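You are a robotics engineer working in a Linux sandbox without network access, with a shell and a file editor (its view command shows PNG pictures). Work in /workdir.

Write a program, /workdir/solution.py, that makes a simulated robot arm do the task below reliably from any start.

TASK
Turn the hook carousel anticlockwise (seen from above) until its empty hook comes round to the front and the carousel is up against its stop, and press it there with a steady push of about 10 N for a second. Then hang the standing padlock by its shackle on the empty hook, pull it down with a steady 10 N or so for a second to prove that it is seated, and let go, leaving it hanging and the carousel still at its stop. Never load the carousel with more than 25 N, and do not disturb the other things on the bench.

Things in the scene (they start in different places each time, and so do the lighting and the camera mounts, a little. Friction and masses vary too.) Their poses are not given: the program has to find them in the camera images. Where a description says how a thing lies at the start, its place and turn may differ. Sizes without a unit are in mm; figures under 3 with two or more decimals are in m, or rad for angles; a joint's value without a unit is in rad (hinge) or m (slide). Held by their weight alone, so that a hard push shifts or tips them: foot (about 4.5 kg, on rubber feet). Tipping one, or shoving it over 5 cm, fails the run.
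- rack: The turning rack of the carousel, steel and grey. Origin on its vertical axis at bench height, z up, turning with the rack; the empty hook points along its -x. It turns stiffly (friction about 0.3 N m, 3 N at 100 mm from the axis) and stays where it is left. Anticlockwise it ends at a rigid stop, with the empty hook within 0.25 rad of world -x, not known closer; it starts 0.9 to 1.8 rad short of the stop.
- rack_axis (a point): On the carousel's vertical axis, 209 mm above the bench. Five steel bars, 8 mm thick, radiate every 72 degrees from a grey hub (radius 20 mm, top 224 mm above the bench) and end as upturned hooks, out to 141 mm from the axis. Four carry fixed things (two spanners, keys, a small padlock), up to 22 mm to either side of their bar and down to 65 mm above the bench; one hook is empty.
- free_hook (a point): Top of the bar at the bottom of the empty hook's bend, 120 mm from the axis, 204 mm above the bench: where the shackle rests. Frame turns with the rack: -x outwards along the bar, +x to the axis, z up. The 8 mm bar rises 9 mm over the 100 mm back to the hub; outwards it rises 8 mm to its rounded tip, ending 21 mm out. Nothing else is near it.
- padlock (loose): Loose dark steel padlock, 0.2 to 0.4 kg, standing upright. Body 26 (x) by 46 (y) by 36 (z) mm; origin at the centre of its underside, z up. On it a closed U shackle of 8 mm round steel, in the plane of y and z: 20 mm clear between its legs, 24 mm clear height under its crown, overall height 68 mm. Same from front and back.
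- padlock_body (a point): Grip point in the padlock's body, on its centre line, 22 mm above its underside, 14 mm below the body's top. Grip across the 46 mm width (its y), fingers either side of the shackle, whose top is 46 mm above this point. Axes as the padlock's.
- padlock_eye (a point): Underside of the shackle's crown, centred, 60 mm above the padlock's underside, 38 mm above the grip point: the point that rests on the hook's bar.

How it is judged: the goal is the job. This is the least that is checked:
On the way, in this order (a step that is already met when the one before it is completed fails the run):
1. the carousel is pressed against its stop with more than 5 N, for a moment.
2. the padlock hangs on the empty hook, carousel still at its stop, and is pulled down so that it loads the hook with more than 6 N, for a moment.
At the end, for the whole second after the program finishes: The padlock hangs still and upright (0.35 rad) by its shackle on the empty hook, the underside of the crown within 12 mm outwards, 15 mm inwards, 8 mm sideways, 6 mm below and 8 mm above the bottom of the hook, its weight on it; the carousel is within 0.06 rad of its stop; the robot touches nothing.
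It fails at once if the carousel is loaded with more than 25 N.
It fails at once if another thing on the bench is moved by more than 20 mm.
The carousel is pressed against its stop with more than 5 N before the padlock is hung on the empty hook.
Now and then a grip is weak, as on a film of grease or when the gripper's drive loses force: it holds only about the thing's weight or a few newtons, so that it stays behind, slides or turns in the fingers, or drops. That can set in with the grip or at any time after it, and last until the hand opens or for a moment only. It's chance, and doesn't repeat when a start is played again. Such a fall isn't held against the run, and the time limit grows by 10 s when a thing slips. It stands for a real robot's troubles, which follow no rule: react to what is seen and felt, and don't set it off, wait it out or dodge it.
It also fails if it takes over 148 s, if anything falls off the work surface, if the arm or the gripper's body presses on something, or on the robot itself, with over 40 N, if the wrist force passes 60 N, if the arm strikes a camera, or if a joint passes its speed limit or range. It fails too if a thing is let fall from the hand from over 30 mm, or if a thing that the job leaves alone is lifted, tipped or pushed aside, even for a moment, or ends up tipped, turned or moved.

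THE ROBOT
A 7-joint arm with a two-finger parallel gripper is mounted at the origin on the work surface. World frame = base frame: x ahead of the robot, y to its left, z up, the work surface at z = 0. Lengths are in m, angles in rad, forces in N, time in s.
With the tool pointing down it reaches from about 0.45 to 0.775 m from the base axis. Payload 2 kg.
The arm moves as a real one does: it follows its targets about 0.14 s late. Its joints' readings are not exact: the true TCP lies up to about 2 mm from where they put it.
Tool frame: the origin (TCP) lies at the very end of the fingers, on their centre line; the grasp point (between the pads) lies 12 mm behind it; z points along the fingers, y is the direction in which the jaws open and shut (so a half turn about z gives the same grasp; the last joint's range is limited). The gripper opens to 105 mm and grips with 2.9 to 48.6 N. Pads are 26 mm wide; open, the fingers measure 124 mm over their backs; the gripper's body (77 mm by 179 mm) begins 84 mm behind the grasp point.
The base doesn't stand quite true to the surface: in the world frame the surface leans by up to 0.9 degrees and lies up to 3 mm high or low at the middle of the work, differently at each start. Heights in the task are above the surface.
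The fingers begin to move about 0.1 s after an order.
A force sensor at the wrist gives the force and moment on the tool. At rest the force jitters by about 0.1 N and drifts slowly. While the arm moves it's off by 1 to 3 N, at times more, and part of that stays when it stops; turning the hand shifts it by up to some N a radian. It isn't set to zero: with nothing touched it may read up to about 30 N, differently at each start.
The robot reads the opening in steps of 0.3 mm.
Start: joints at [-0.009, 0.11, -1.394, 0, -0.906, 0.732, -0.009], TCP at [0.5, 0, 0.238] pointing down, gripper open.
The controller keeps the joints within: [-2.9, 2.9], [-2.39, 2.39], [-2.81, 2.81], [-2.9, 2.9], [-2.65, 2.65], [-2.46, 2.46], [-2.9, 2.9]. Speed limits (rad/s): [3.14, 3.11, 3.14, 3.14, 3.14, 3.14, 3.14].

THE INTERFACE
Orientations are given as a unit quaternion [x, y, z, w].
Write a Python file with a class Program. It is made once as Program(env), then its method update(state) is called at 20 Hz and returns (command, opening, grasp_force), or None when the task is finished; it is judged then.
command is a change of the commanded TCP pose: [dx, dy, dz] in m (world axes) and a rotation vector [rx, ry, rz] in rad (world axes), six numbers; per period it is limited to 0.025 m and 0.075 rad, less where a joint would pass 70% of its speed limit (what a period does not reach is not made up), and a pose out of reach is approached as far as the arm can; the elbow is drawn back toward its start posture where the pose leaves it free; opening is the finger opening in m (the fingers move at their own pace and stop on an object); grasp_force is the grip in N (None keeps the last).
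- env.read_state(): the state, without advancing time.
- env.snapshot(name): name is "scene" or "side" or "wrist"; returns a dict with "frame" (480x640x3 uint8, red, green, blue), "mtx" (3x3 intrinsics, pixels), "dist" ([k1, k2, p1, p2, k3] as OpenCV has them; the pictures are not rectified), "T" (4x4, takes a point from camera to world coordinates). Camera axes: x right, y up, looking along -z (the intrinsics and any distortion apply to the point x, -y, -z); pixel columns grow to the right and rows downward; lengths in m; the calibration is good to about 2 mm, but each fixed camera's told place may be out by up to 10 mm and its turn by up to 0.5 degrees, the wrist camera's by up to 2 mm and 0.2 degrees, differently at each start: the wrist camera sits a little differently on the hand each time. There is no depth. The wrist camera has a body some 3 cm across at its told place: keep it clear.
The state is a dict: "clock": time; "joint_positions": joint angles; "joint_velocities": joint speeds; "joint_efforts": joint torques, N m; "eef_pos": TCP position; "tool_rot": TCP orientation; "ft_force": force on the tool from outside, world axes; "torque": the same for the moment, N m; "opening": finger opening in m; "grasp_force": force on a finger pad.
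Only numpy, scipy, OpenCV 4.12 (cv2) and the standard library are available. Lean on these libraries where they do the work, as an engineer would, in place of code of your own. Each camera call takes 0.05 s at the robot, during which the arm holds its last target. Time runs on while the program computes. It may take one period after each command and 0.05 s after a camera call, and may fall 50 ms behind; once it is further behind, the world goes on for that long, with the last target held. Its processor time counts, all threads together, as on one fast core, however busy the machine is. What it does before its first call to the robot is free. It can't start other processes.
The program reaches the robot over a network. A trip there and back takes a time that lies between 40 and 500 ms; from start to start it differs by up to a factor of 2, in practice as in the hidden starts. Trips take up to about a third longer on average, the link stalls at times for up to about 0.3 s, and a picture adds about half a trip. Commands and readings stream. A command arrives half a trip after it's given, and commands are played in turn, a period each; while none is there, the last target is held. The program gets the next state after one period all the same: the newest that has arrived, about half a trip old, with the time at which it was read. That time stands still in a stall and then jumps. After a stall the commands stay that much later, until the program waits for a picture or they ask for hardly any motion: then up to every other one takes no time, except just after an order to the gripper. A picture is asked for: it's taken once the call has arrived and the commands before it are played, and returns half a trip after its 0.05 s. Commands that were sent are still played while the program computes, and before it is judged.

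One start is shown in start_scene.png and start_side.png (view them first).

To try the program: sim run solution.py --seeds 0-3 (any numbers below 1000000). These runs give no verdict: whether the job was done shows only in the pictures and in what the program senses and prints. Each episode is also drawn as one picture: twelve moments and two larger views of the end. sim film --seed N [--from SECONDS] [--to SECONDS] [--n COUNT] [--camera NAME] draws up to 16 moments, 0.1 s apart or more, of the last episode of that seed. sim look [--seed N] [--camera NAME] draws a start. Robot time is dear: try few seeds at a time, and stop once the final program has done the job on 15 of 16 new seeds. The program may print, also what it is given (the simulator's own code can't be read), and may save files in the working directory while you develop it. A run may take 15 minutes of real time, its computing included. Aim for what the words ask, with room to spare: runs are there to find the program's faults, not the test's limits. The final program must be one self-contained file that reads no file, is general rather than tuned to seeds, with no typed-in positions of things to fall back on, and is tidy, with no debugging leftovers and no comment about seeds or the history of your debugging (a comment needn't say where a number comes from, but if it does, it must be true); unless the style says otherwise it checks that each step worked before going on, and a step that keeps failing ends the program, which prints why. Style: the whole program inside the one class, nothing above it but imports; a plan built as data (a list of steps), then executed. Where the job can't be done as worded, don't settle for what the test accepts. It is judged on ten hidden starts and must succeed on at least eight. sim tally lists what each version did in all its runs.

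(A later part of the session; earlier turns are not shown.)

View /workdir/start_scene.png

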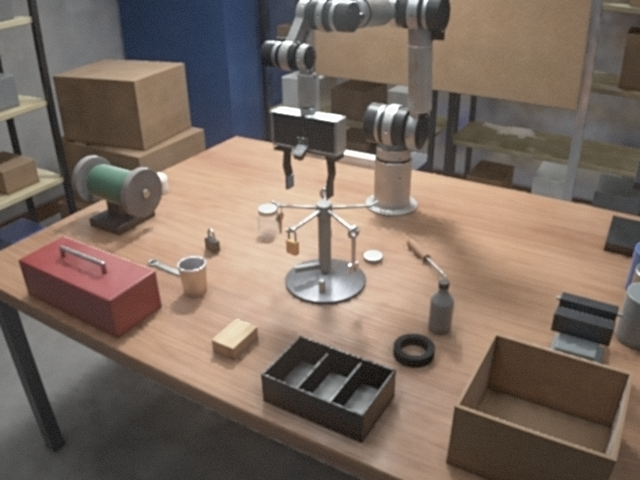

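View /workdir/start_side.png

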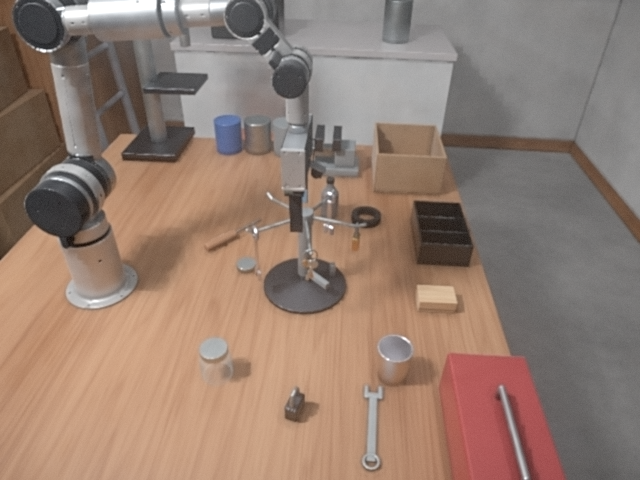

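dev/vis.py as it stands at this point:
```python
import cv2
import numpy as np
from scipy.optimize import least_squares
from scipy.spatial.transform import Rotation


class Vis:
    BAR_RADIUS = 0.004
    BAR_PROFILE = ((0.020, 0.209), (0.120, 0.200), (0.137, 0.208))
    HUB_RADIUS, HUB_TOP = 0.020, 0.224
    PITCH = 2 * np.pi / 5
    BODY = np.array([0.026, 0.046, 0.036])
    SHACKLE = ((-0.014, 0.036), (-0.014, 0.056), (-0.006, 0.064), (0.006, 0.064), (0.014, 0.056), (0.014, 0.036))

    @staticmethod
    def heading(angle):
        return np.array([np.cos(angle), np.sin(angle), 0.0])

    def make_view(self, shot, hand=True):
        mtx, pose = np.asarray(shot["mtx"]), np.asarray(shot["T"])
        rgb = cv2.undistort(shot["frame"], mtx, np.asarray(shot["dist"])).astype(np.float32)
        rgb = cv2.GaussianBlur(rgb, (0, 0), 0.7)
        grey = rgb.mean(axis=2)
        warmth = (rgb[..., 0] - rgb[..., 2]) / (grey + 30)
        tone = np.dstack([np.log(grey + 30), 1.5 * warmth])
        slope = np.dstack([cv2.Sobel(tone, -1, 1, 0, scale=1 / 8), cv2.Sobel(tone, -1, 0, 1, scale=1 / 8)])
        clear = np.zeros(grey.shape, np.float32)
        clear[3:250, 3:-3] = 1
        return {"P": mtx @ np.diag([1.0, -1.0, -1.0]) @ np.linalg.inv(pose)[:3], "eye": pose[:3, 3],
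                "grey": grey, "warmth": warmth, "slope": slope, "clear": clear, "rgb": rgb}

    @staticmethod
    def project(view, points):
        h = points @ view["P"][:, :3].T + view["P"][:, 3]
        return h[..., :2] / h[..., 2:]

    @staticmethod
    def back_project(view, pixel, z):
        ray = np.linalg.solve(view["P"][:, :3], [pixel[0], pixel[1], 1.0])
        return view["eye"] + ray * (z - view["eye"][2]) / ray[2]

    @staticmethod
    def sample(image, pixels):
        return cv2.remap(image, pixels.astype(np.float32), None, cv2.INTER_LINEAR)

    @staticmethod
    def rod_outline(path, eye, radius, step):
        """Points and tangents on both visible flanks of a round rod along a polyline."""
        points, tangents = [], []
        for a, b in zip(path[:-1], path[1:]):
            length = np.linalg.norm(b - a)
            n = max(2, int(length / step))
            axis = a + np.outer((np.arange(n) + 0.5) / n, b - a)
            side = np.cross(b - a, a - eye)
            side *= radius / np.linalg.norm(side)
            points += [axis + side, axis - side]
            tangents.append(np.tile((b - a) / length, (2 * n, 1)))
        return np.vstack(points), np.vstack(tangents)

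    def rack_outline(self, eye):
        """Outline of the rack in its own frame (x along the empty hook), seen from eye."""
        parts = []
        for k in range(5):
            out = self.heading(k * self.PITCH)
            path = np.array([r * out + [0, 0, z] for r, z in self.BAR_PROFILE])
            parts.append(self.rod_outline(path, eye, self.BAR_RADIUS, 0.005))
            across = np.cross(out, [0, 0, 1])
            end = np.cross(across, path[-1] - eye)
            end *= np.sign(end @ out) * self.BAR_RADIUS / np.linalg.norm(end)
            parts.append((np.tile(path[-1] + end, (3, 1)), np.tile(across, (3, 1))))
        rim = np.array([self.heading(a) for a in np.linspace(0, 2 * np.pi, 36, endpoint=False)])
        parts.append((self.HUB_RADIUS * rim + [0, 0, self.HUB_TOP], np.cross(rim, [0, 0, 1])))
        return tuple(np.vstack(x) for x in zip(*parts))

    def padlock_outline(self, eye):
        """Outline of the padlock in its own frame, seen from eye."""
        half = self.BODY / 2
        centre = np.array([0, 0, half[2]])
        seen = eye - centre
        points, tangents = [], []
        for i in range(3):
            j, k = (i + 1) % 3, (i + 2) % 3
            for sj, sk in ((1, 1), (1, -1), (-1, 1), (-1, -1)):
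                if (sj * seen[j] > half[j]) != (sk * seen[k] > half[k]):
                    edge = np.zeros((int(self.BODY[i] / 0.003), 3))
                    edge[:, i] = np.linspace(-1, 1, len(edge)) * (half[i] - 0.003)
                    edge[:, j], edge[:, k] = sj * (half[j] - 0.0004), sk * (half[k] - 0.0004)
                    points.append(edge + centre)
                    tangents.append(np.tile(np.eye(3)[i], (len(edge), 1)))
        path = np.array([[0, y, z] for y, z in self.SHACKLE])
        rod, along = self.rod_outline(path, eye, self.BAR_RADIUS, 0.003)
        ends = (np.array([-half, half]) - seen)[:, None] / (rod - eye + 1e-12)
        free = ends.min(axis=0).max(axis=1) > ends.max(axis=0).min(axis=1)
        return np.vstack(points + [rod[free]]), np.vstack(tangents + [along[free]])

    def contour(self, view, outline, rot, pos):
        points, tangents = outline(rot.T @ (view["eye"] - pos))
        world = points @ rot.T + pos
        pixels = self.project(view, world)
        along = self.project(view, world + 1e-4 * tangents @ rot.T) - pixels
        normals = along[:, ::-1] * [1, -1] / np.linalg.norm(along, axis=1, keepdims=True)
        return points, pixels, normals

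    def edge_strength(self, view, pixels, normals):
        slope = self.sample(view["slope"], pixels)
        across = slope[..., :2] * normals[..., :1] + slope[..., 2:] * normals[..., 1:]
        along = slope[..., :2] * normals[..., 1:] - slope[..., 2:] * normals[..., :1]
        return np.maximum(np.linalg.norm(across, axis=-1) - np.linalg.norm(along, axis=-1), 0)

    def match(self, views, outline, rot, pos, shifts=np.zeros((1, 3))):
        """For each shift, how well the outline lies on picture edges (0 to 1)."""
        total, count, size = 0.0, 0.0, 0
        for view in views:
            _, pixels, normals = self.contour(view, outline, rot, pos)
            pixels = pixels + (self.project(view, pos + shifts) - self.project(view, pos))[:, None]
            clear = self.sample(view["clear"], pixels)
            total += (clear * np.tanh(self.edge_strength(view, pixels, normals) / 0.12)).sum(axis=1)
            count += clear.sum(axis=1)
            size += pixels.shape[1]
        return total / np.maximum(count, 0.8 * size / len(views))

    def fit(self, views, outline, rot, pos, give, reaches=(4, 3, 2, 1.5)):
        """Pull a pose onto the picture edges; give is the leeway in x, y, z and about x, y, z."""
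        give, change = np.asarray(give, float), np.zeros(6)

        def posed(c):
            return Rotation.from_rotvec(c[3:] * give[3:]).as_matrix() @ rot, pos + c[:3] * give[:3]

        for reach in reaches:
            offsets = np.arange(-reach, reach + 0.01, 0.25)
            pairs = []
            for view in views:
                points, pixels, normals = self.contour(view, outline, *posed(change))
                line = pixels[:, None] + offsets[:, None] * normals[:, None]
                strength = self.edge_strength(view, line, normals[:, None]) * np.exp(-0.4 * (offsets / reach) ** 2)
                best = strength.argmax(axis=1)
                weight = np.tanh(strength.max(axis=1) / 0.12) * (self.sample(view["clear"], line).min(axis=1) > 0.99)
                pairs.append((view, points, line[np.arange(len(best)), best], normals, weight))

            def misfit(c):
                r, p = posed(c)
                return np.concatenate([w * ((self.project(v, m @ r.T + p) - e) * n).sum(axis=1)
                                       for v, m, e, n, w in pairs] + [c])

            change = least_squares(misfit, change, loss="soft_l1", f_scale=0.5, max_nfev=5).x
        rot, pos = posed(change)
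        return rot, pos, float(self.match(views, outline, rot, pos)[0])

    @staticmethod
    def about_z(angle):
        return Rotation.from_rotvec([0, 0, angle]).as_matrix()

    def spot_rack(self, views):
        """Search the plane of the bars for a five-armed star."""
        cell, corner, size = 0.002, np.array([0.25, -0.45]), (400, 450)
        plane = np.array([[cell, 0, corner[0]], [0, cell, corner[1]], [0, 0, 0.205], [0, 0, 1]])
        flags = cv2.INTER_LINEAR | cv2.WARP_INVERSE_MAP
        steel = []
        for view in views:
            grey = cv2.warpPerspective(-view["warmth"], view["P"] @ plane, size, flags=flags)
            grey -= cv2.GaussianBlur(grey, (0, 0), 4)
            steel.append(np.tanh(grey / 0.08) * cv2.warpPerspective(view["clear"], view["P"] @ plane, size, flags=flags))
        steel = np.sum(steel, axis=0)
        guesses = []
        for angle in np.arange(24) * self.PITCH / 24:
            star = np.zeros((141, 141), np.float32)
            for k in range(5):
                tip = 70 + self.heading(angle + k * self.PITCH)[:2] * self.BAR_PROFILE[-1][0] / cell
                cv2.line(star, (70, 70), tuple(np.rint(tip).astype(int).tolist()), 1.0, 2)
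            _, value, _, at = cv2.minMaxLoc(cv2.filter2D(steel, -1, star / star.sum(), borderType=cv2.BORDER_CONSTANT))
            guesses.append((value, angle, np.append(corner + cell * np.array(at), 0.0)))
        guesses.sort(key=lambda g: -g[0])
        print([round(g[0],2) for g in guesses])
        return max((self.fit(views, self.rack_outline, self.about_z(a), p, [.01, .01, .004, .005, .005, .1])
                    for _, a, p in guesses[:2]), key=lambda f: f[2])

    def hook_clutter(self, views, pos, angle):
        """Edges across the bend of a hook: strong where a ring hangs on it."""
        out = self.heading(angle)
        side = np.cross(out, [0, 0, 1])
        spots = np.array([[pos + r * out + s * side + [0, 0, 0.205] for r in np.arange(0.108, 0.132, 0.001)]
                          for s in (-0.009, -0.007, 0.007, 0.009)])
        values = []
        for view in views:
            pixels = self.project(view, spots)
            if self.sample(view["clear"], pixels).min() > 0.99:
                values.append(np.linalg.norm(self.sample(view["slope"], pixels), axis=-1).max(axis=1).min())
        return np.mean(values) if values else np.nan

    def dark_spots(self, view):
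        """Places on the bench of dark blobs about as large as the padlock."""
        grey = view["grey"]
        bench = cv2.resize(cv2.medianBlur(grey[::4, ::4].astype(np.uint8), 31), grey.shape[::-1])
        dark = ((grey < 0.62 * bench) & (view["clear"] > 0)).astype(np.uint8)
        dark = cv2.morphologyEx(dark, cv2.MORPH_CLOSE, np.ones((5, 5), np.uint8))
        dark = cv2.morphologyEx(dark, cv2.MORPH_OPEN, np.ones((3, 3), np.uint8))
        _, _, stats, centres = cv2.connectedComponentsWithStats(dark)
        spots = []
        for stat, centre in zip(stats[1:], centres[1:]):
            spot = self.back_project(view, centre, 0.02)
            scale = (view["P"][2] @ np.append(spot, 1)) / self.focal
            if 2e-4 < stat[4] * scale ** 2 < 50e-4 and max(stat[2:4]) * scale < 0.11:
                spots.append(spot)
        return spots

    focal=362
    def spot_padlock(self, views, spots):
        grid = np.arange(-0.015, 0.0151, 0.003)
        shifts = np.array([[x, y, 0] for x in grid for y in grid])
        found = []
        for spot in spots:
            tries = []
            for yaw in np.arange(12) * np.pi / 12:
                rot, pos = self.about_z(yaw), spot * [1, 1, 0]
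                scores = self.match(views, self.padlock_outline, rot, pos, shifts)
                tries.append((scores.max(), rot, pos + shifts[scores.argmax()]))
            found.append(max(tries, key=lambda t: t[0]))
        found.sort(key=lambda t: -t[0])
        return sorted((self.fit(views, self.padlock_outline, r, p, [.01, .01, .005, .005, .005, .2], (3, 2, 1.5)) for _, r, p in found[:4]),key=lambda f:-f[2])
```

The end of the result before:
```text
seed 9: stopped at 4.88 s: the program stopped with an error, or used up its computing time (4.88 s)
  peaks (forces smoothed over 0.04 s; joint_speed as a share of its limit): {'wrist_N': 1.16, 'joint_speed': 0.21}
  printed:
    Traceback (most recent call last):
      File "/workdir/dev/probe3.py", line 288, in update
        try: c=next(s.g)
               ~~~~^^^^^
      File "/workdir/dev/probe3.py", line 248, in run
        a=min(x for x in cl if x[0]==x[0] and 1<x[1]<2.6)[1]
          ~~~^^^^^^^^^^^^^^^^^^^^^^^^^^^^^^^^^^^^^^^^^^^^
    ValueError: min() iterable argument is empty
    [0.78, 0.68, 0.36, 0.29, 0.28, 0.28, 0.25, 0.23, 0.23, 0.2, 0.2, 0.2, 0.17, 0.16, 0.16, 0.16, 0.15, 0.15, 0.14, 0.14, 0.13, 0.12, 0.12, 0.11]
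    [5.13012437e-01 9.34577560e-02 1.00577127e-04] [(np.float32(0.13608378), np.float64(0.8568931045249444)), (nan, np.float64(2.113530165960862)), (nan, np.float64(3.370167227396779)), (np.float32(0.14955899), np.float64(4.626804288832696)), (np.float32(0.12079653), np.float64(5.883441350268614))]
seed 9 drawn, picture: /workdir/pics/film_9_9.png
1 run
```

```bash
cd /workdir; sed -i 's/if values else np.nan/if values else 0.06/; /print(\[round(g/d' dev/probe3.py dev/vis.py; sim run dev/probe3.py --seeds 9; cat > dev/plot.py <<'E'
import pickle,sys,numpy as np,cv2
def plot(series,t,tags,fn,W=1800,H=230):
    out=[]
    for name,Y in series:
        Y=np.array(Y,float).reshape(len(t),-1); im=np.full((H,W,3),255,np.uint8)
        lo,hi=np.nanmin(Y),np.nanmax(Y); hi+=1e-6
        X=((t-t[0])/(t[-1]-t[0])*(W-70)+60).astype(int)
        for v in np.linspace(lo,hi,5):
            y=int(H-15-(v-lo)/(hi-lo)*(H-35)); cv2.line(im,(60,y),(W,y),(225,225,225)); cv2.putText(im,'%.4g'%v,(0,y),0,.4,(0,0,0))
        for s in range(int(t[0])+1,int(t[-1])+1,max(1,int((t[-1]-t[0])/30))):
            x=int((s-t[0])/(t[-1]-t[0])*(W-70)+60); cv2.line(im,(x,0),(x,H),(235,235,235)); cv2.putText(im,str(s),(x,H-2),0,.4,(0,0,0))
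        for i in range(1,len(t)):
            if tags[i]!=tags[i-1]: cv2.line(im,(X[i],0),(X[i],H),(150,150,150)); cv2.putText(im,tags[i],(X[i],28),0,.4,(0,0,0))
        for y,c in zip(Y.T,[(0,0,255),(0,160,0),(255,0,0),(0,0,0),(200,0,200)]):
            cv2.polylines(im,[np.c_[X,(H-15-(y-lo)/(hi-lo)*(H-35)).astype(int)].astype(np.int32)],False,c,1,cv2.LINE_AA)
        cv2.putText(im,name,(70,12),0,.5,(0,0,0)); out.append(im)
    cv2.imwrite(fn,np.vstack(out))
if __name__=='__main__':
    sh,log=pickle.load(open(sys.argv[1],'rb'))[:2]
    a,b=(float(sys.argv[2]),float(sys.argv[3])) if len(sys.argv)>2 else (0,1e9)
    log=[l for l in log if a<=l[0]['clock']<=b]
    g=lambda k:np.array([l[0][k] for l in log]); t=g('clock'); cmd=np.array([l[1] for l in log])
    plot([('F',g('ft_force')-g('ft_force')[0]),('cmd-pos mm',np.clip(1e3*(cmd[:,:3]-g('eef_pos')),-10,10)),('pos',1e3*(g('eef_pos')-g('eef_pos')[0])),('T',g('torque')-g('torque')[0]),('open,grip',np.c_[g('opening')*1e3,g('grasp_force')])],t,[l[2] for l in log],'/workdir/dev/p.png')
E
python3 dev/plot.py dev/data/p3_*.pkl 6 45
```

View /workdir/dev/p.png

```text
seed 9: ran (71.17 s, 0.59 s of it while the program computed)
  peaks (forces smoothed over 0.04 s; joint_speed as a share of its limit): {'wrist_N': 14.79, 'joint_speed': 0.47}
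  printed:
    [5.13012437e-01 9.34577560e-02 1.00577127e-04] [(np.float32(0.13608378), np.float64(0.8568931045249444)), (0.06, np.float64(2.113530165960862)), (0.06, np.float64(3.370167227396779)), (np.float32(0.14955899), np.float64(4.626804288832696)), (np.float32(0.12079653), np.float64(5.883441350268614))]
    (array([[ 2.11395549e-01, -9.77400116e-01, -9.67068160e-04],
           [ 9.77393003e-01,  2.11389904e-01,  4.15052448e-03],
           [-3.85229466e-03, -1.82260805e-03,  9.99990919e-01]]), array([ 0.52238523, -0.29148744,  0.00587667]), 0.5825312993425775)
    stop 0.16650000000001874 [-2.39630698 -1.79294397 -3.78041598]
    [[ 0.25478276 -0.9669973  -0.0014015 ]
     [ 0.96698761  0.25477285  0.00507511]
     [-0.00455055 -0.00264828  0.99998614]] [ 0.52175272 -0.29133336 -0.00207003] 0.541380337025467
    /workdir/dev/data/p3_253618.pkl [ 1.89851153e-01 -2.87474686e-01 -1.90480175e+00  4.54286105e-04
     -9.97737281e-01  5.26059857e-01  5.33516348e-02]
seed 9 drawn, picture: /workdir/pics/film_10_9.png
1 run
```

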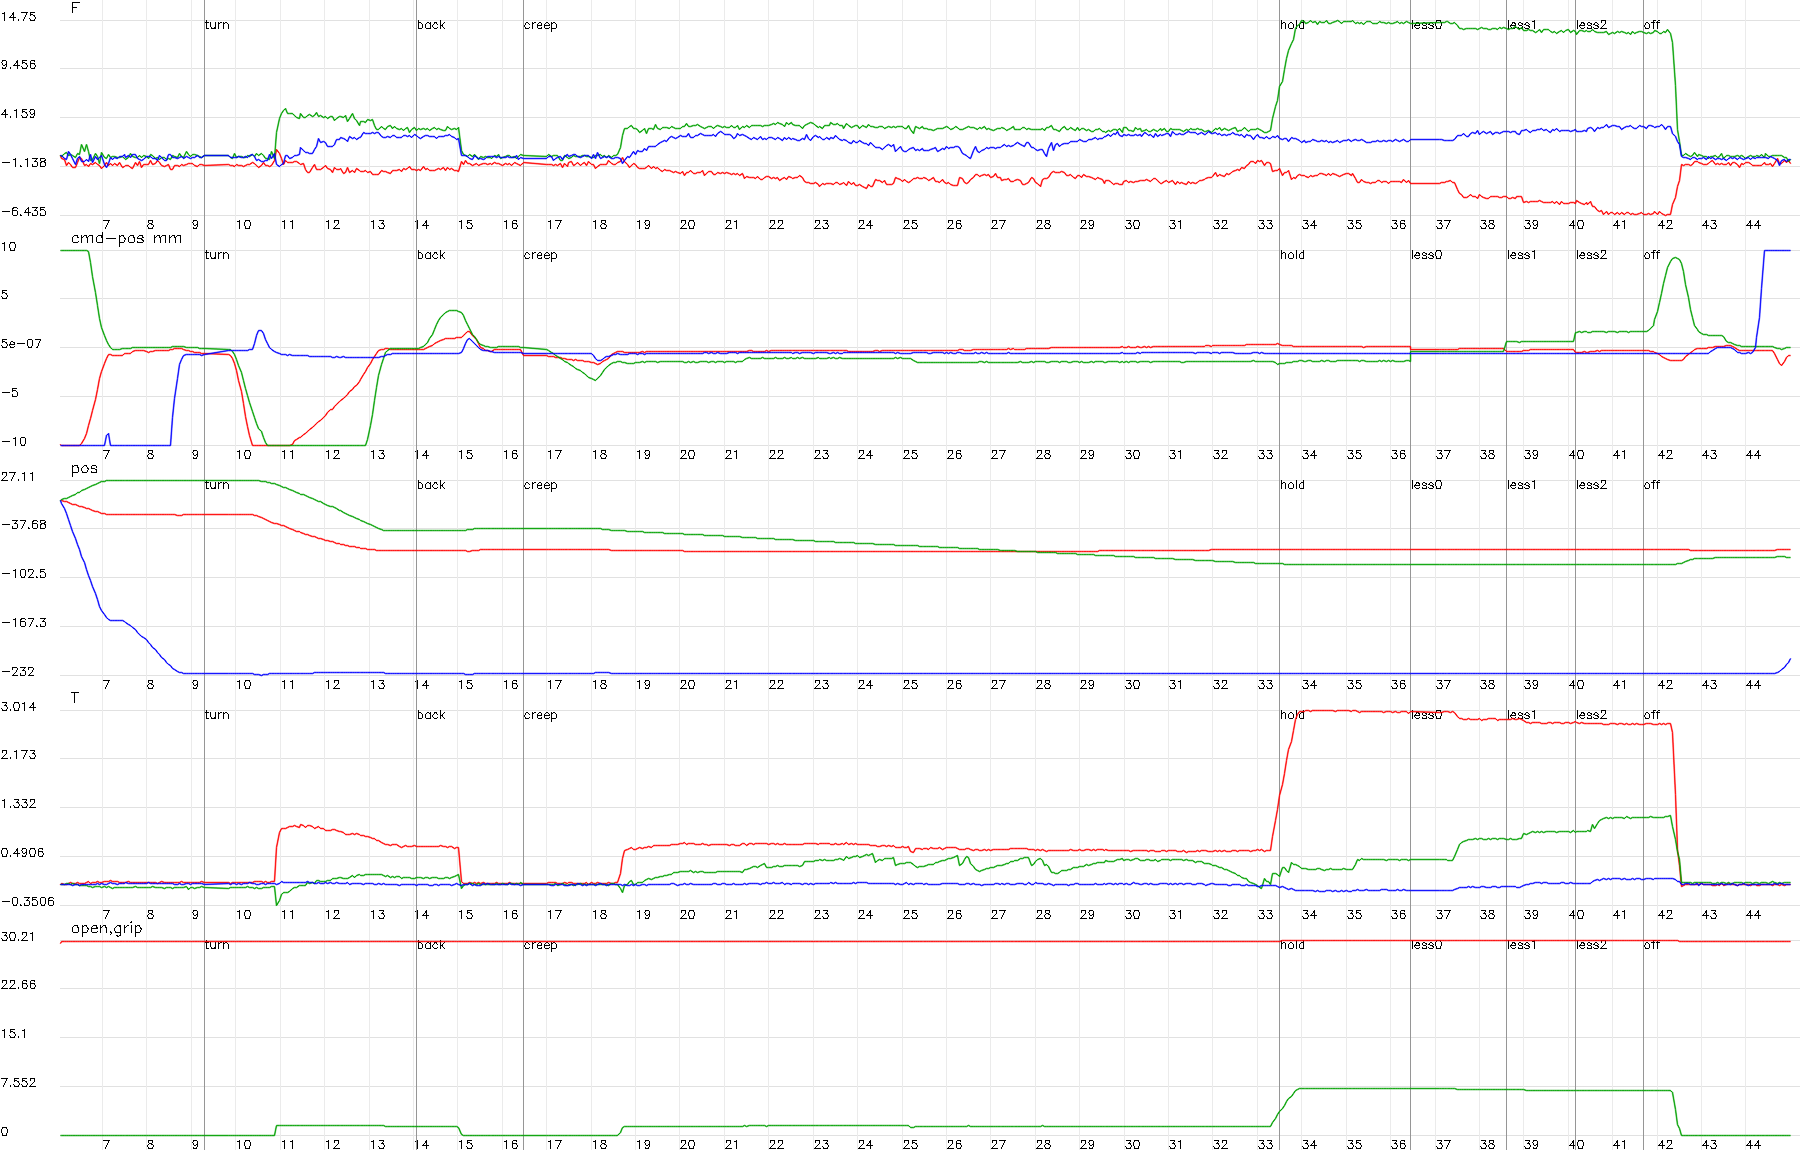

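```bash
cd /workdir; python3 dev/plot.py dev/data/p3_*.pkl 52 72; cd dev; python3 -c "
import pickle,glob,numpy as np,cv2
np.set_printoptions(precision=2,suppress=True,linewidth=160)
sh,log=pickle.load(open(glob.glob('data/p3_*')[0],'rb'))
for s,c,t in log:
    if 32.9<s['clock']<34.2 or 41.5<s['clock']<43 or 16.3<s['clock']<19: print(t,round(s['clock'],2),c[:3]*1e3,s['eef_pos']*1e3,s['ft_force'],round(s['grasp_force'],2),s['joint_efforts'][:3])
ims=[d['frame'][...,::-1] for n,d,s in sh]; print(len(ims))
ims=[ims[i] for i in (0,4,5,6,7,8,9,10,11,12,13,14)]
cv2.imwrite('m.png',np.vstack([np.hstack(ims[i*3:i*3+3]) for i in range(4)]))"
```

View /workdir/dev/p.png

View /workdir/dev/m.png

```text
back 16.32 [415.19 115.35 190.1 ] [415.36 115.27 190.65] [-2.53 -2.12 -3.52] 0.0 [ 8.32 -4.2  24.37]
back 16.38 [415.19 115.35 190.1 ] [415.36 115.27 190.66] [-2.63 -1.93 -3.9 ] 0.0 [ 8.32 -4.2  24.36]
back 16.42 [415.19 115.35 190.1 ] [415.38 115.31 190.65] [-2.74 -1.7  -3.72] 0.0 [ 8.32 -4.2  24.37]
creep 16.47 [414.81 115.31 190.1 ] [415.61 115.36 190.7 ] [-2.4  -1.79 -3.78] 0.0 [ 8.32 -4.21 24.38]
creep 17.0 [414.78 115.16 190.1 ] [415.64 115.35 190.68] [-2.62 -1.96 -3.78] 0.0 [ 8.32 -4.22 24.38]
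creep 17.05 [414.75 115.01 190.1 ] [415.67 115.33 190.71] [-2.6  -1.72 -3.63] 0.0 [ 8.32 -4.22 24.38]
creep 17.11 [414.71 114.87 190.1 ] [415.63 115.35 190.69] [-2.66 -1.92 -3.66] 0.0 [ 8.32 -4.21 24.38]
creep 17.15 [414.68 114.72 190.1 ] [415.65 115.35 190.68] [-2.72 -1.77 -4.04] 0.0 [ 8.32 -4.21 24.38]
creep 17.21 [414.65 114.57 190.1 ] [415.64 115.36 190.68] [-2.63 -1.83 -3.8 ] 0.0 [ 8.32 -4.22 24.38]
creep 17.25 [414.62 114.42 190.1 ] [415.68 115.36 190.71] [-2.75 -1.76 -3.68] 0.0 [ 8.32 -4.22 24.38]
creep 17.3 [414.59 114.28 190.1 ] [415.64 115.36 190.69] [-2.54 -2.3  -3.65] 0.0 [ 8.43 -5.32 23.97]
creep 17.35 [414.56 114.13 190.1 ] [415.67 115.35 190.7 ] [-2.97 -2.39 -3.97] 0.0 [ 8.32 -7.06 23.24]
creep 17.4 [414.52 113.98 190.1 ] [415.65 115.37 190.71] [-2.51 -1.84 -3.66] 0.0 [ 7.89 -8.24 22.67]
creep 17.46 [414.49 113.83 190.1 ] [415.67 115.35 190.71] [-2.85 -2.06 -3.34] 0.0 [ 7.13 -9.62 21.99]
creep 17.5 [414.46 113.69 190.1 ] [415.69 115.35 190.71] [-2.48 -2.16 -3.57] 0.0 [  6.55 -10.66  21.5 ]
creep 17.56 [414.43 113.54 190.1 ] [415.65 115.37 190.71] [-2.37 -2.02 -3.55] 0.0 [  5.58 -12.28  20.73]
creep 17.6 [414.4  113.39 190.1 ] [415.69 115.35 190.72] [-2.75 -1.85 -3.43] 0.0 [  4.78 -13.56  20.15]
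creep 17.65 [414.37 113.24 190.1 ] [415.63 115.36 190.68] [-2.66 -1.94 -3.38] 0.0 [  3.7  -15.2   19.37]
creep 17.7 [414.34 113.09 190.1 ] [415.67 115.36 190.7 ] [-2.45 -1.89 -3.61] 0.0 [  2.51 -16.96  18.57]
creep 17.75 [414.31 112.95 190.1 ] [415.65 115.35 190.69] [-2.73 -1.9  -3.69] 0.0 [  1.19 -18.83  17.69]
creep 17.8 [414.29 112.8  190.1 ] [415.67 115.38 190.7 ] [-2.54 -1.77 -3.66] 0.0 [ -0.25 -20.82  16.77]
creep 17.85 [414.26 112.65 190.1 ] [415.67 115.35 190.7 ] [-2.44 -1.85 -3.55] 0.0 [ -1.82 -22.92  15.79]
creep 17.9 [414.23 112.5  190.1 ] [415.66 115.37 190.7 ] [-2.71 -1.92 -3.51] 0.0 [ -3.52 -25.14  14.76]
creep 17.95 [414.2  112.35 190.1 ] [415.68 115.38 190.72] [-2.37 -1.87 -3.55] 0.0 [ -5.35 -27.47  13.68]
creep 18.01 [414.17 112.2  190.1 ] [415.67 115.35 190.72] [-2.67 -2.02 -3.8 ] 0.0 [ -7.63 -29.13  12.35]
creep 18.05 [414.14 112.06 190.1 ] [415.71 115.36 190.91] [-2.63 -1.99 -3.41] 0.0 [ -9.37 -28.08  11.36]
creep 18.1 [414.12 111.91 190.1 ] [415.78 115.33 191.22] [-3.05 -1.77 -3.81] 0.0 [ -9.62 -27.13  10.13]
creep 18.15 [414.09 111.76 190.1 ] [415.84 114.99 191.48] [-2.9  -1.83 -3.21] 0.0 [ -8.79 -26.5    9.95]
creep 18.2 [414.06 111.61 190.1 ] [415.7  114.53 191.47] [-2.62 -1.75 -3.78] 0.0 [ -8.45 -26.4   10.65]
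creep 18.25 [414.03 111.46 190.1 ] [415.52 114.02 191.32] [-2.63 -1.88 -3.68] 0.0 [ -8.3  -26.57  10.96]
creep 18.3 [414.01 111.31 190.1 ] [415.31 113.61 191.14] [-2.7  -1.78 -3.65] 0.0 [ -8.23 -26.72  11.03]
creep 18.35 [413.98 111.17 190.1 ] [415.21 113.2  191.05] [-2.7  -1.97 -3.7 ] 0.0 [ -8.23 -26.8   11.  ]
creep 18.4 [413.95 111.02 190.1 ] [415.11 112.89 190.99] [-2.17 -1.79 -3.56] 0.0 [ -8.23 -26.83  10.89]
creep 18.46 [413.93 110.87 190.1 ] [414.66 112.49 190.88] [-2.58 -2.04 -3.82] 0.0 [ -8.26 -26.81  10.91]
creep 18.5 [413.9  110.72 190.1 ] [414.5  112.26 190.81] [-2.68 -1.84 -3.8 ] 0.0 [ -8.28 -26.81  10.91]
creep 18.54 [413.88 110.57 190.1 ] [414.41 112.06 190.81] [-2.63 -1.76 -3.69] 0.0 [ -8.3  -26.82  10.9 ]
creep 18.6 [413.85 110.42 190.1 ] [414.27 111.85 190.76] [-2.43 -1.7  -3.72] 0.0 [ -8.32 -26.82  10.89]
creep 18.65 [413.82 110.27 190.1 ] [414.23 111.69 190.77] [-2.29 -0.94 -3.87] 0.45 [ -8.46 -26.81  10.78]
creep 18.7 [413.8  110.12 190.1 ] [414.26 111.62 190.8 ] [-1.86  0.41 -4.34] 1.12 [ -9.04 -26.87  10.6 ]
creep 18.75 [413.77 109.98 190.1 ] [414.31 111.56 190.79] [-2.3   1.13 -4.09] 1.33 [ -9.54 -27.    10.64]
creep 18.81 [413.75 109.83 190.1 ] [414.29 111.48 190.79] [-2.66  1.1  -3.66] 1.34 [ -9.72 -26.84  10.63]
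creep 18.86 [413.73 109.68 190.1 ] [414.27 111.32 190.76] [-3.02  1.38 -3.73] 1.34 [ -9.74 -26.75  10.65]
creep 18.9 [413.7  109.53 190.1 ] [414.26 111.21 190.76] [-2.81  1.48 -3.41] 1.36 [ -9.74 -26.69  10.66]
creep 18.96 [413.68 109.38 190.1 ] [414.18 111.   190.76] [-2.56  1.09 -3.08] 1.35 [ -9.62 -26.57  10.46]
creep 32.91 [415.78  67.64 190.1 ] [415.49  69.02 190.66] [-2.31  1.04 -1.71] 1.35 [ -9.51 -18.76  13.05]
creep 32.95 [415.82  67.49 190.1 ] [415.52  68.91 190.66] [-2.57  1.06 -1.38] 1.35 [ -9.51 -18.33  13.24]
creep 33.01 [415.86  67.35 190.1 ] [415.54  68.76 190.66] [-2.19  1.14 -1.26] 1.34 [ -9.5  -17.7   13.51]
creep 33.05 [415.9  67.2 190.1] [415.57  68.61 190.68] [-2.27  1.03 -1.57] 1.34 [ -9.51 -17.24  13.71]
creep 33.09 [415.94  67.05 190.1 ] [415.59  68.49 190.66] [-2.27  0.94 -1.53] 1.34 [ -9.5  -16.76  13.93]
creep 33.15 [415.98  66.91 190.1 ] [415.66  68.34 190.67] [-2.79  0.72 -1.63] 1.35 [ -9.53 -16.04  14.23]
creep 33.2 [416.02  66.76 190.1 ] [415.7   68.19 190.67] [-2.45  0.73 -1.44] 1.35 [ -9.53 -15.42  14.51]
creep 33.24 [416.06  66.62 190.1 ] [415.73  68.07 190.66] [-2.41  0.85 -1.63] 1.35 [ -9.54 -14.87  14.75]
creep 33.3 [416.1   66.47 190.1 ] [415.77  67.9  190.69] [-2.49  0.88 -1.63] 1.34 [ -9.52 -14.08  15.1 ]
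creep 33.35 [416.14  66.33 190.1 ] [415.85  67.79 190.7 ] [-3.4   2.19 -1.42] 2.01 [ -9.81 -13.38  15.41]
creep 33.4 [416.18  66.18 190.1 ] [415.83  67.75 190.68] [-3.31  3.56 -1.57] 2.63 [-10.56 -12.63  15.74]
creep 33.45 [416.22  66.04 190.1 ] [415.85  67.73 190.69] [-3.29  4.21 -1.36] 3.11 [-11.06 -12.19  15.94]
hold 33.51 [416.22  66.04 190.1 ] [415.9   67.66 190.68] [-3.06  5.74 -1.62] 3.68 [-11.55 -12.04  16.  ]
hold 33.56 [416.22  66.04 190.1 ] [415.96  67.65 190.7 ] [-3.87  6.2  -1.71] 4.16 [-11.98 -11.91  16.07]
hold 33.61 [416.22  66.04 190.1 ] [415.97  67.63 190.69] [-3.52  7.59 -1.68] 4.64 [-12.41 -11.77  16.13]
hold 33.66 [416.22  66.04 190.1 ] [416.02  67.6  190.72] [-3.55  8.68 -1.69] 5.13 [-12.83 -11.64  16.19]
hold 33.71 [416.22  66.04 190.1 ] [416.04  67.57 190.72] [-3.35  9.55 -2.01] 5.62 [-13.26 -11.49  16.25]
hold 33.76 [416.22  66.04 190.1 ] [416.06  67.54 190.7 ] [-4.28 10.37 -1.5 ] 6.02 [-13.65 -11.34  16.32]
hold 33.81 [416.22  66.04 190.1 ] [416.08  67.48 190.7 ] [-4.05 10.84 -1.68] 6.44 [-13.99 -11.2   16.39]
hold 33.86 [416.22  66.04 190.1 ] [416.11  67.44 190.72] [-4.12 11.95 -1.67] 6.88 [-14.25 -11.09  16.44]
hold 33.9 [416.22  66.04 190.1 ] [416.11  67.44 190.7 ] [-3.82 12.29 -1.72] 7.13 [-14.42 -11.06  16.46]
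hold 33.95 [416.22  66.04 190.1 ] [416.12  67.41 190.69] [-3.78 12.47 -1.84] 7.23 [-14.58 -11.04  16.47]
hold 34.0 [416.22  66.04 190.1 ] [416.13  67.42 190.7 ] [-3.88 12.92 -2.06] 7.23 [-14.61 -11.05  16.48]
hold 34.05 [416.22  66.04 190.1 ] [416.15  67.42 190.71] [-3.82 12.72 -1.87] 7.24 [-14.61 -11.04  16.48]
hold 34.09 [416.22  66.04 190.1 ] [416.14  67.42 190.72] [-3.96 12.57 -2.08] 7.24 [-14.6  -11.04  16.48]
hold 34.16 [416.22  66.04 190.1 ] [416.14  67.41 190.72] [-4.08 12.61 -1.99] 7.24 [-14.6  -11.04  16.48]
hold 34.19 [416.22  66.04 190.1 ] [416.14  67.41 190.71] [-3.8  12.87 -1.98] 7.24 [-14.59 -11.04  16.49]
less2 41.54 [415.44  68.95 190.1 ] [415.78  67.35 190.69] [-8.06 11.59 -0.57] 6.94 [ -0.17 -13.57  15.33]
less2 41.6 [415.44  68.95 190.1 ] [415.75  67.34 190.68] [-7.92 11.62 -0.22] 6.94 [ -0.18 -13.57  15.33]
less2 41.65 [415.44  68.95 190.1 ] [415.77  67.35 190.71] [-7.81 11.61 -0.35] 6.94 [ -0.17 -13.57  15.33]
off 41.7 [415.44  68.95 190.1 ] [415.75  67.33 190.7 ] [-8.07 11.59 -0.34] 6.94 [ -0.18 -13.57  15.33]
off 41.75 [415.44  68.97 190.1 ] [415.74  67.34 190.7 ] [-8.12 11.41 -0.56] 6.94 [ -0.18 -13.56  15.33]
off 41.8 [415.42  69.06 190.1 ] [415.75  67.36 190.69] [-7.94 11.53 -0.25] 6.95 [ -0.18 -13.57  15.33]
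off 41.84 [415.4   69.28 190.1 ] [415.76  67.35 190.69] [-8.09 11.48 -0.28] 6.94 [ -0.18 -13.57  15.32]
off 41.91 [415.34  69.67 190.1 ] [415.77  67.38 190.71] [-8.02 11.54 -0.29] 6.95 [ -0.18 -13.57  15.33]
off 41.95 [415.26  70.27 190.1 ] [415.77  67.35 190.69] [-7.79 11.75 -0.47] 6.94 [ -0.18 -13.57  15.33]
off 42.01 [415.15  71.04 190.1 ] [415.75  67.36 190.69] [-8.08 11.68 -0.32] 6.95 [ -0.17 -13.57  15.33]
off 42.06 [415.03  71.94 190.1 ] [415.78  67.37 190.71] [-7.8  11.5  -0.39] 6.94 [ -0.18 -13.56  15.33]
off 42.1 [414.9   72.92 190.1 ] [415.78  67.36 190.71] [-8.01 11.47 -0.17] 6.94 [ -0.16 -13.57  15.33]
off 42.15 [414.76  73.89 190.1 ] [415.74  67.34 190.69] [-8.04 11.62 -0.3 ] 6.94 [ -0.03 -13.56  15.33]
off 42.19 [414.64  74.79 190.1 ] [415.76  67.36 190.7 ] [-8.14 11.51 -0.68] 6.94 [  0.31 -13.55  15.34]
off 42.24 [414.53  75.56 190.1 ] [415.76  67.35 190.69] [-8.08 11.85 -0.4 ] 6.94 [  1.24 -13.5   15.35]
off 42.31 [414.45  76.16 190.1 ] [415.76  67.38 190.68] [-8.12 11.47 -0.33] 6.95 [  3.77 -13.39  15.4 ]
off 42.35 [414.4   76.55 190.1 ] [415.71  67.38 190.69] [-7.03 10.51 -1.1 ] 6.57 [  4.36 -13.26  15.45]
off 42.41 [414.37  76.77 190.1 ] [415.68  67.58 190.69] [-6.27  5.77 -1.41] 3.93 [  5.42 -13.04  15.54]
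off 42.45 [414.35  76.86 190.1 ] [415.66  67.78 190.69] [-5.07  1.03 -2.  ] 1.63 [  7.24 -12.83  15.63]
off 42.5 [414.35  76.88 190.1 ] [415.67  67.86 190.7 ] [-4.36 -0.29 -2.32] 0.95 [  9.45 -12.29  15.88]
off 42.56 [414.35  76.88 190.1 ] [415.68  68.22 190.7 ] [-2.62 -1.81 -3.65] 0.0 [ 10.14 -11.3   16.33]
off 42.6 [414.35  76.88 190.1 ] [415.54  69.06 190.71] [-2.77 -1.76 -3.72] 0.0 [  9.64 -10.54  16.69]
off 42.65 [414.35  76.88 190.1 ] [415.31  70.44 190.71] [-2.6  -1.55 -3.67] 0.0 [ 8.7  -9.61 17.14]
off 42.7 [414.35  76.88 190.1 ] [415.08  71.78 190.71] [-2.6  -1.82 -3.83] 0.0 [ 8.04 -8.66 17.58]
off 42.75 [414.35  76.88 190.1 ] [414.86  72.99 190.71] [-2.76 -1.93 -3.91] 0.0 [ 7.64 -7.73 18.03]
off 42.79 [414.35  76.88 190.1 ] [414.73  73.78 190.71] [-2.68 -1.78 -3.7 ] 0.0 [ 7.51 -6.98 18.38]
off 42.85 [414.35  76.88 190.1 ] [414.59  74.6  190.72] [-2.29 -1.47 -3.76] 0.0 [ 7.53 -5.94 18.88]
off 42.9 [414.35  76.88 190.1 ] [414.49  75.04 190.69] [-2.37 -1.97 -3.96] 0.0 [ 7.7  -5.06 19.3 ]
off 42.94 [414.35  76.88 190.1 ] [414.47  75.26 190.69] [-2.44 -1.71 -3.82] 0.0 [ 7.88 -4.33 19.64]
15
```

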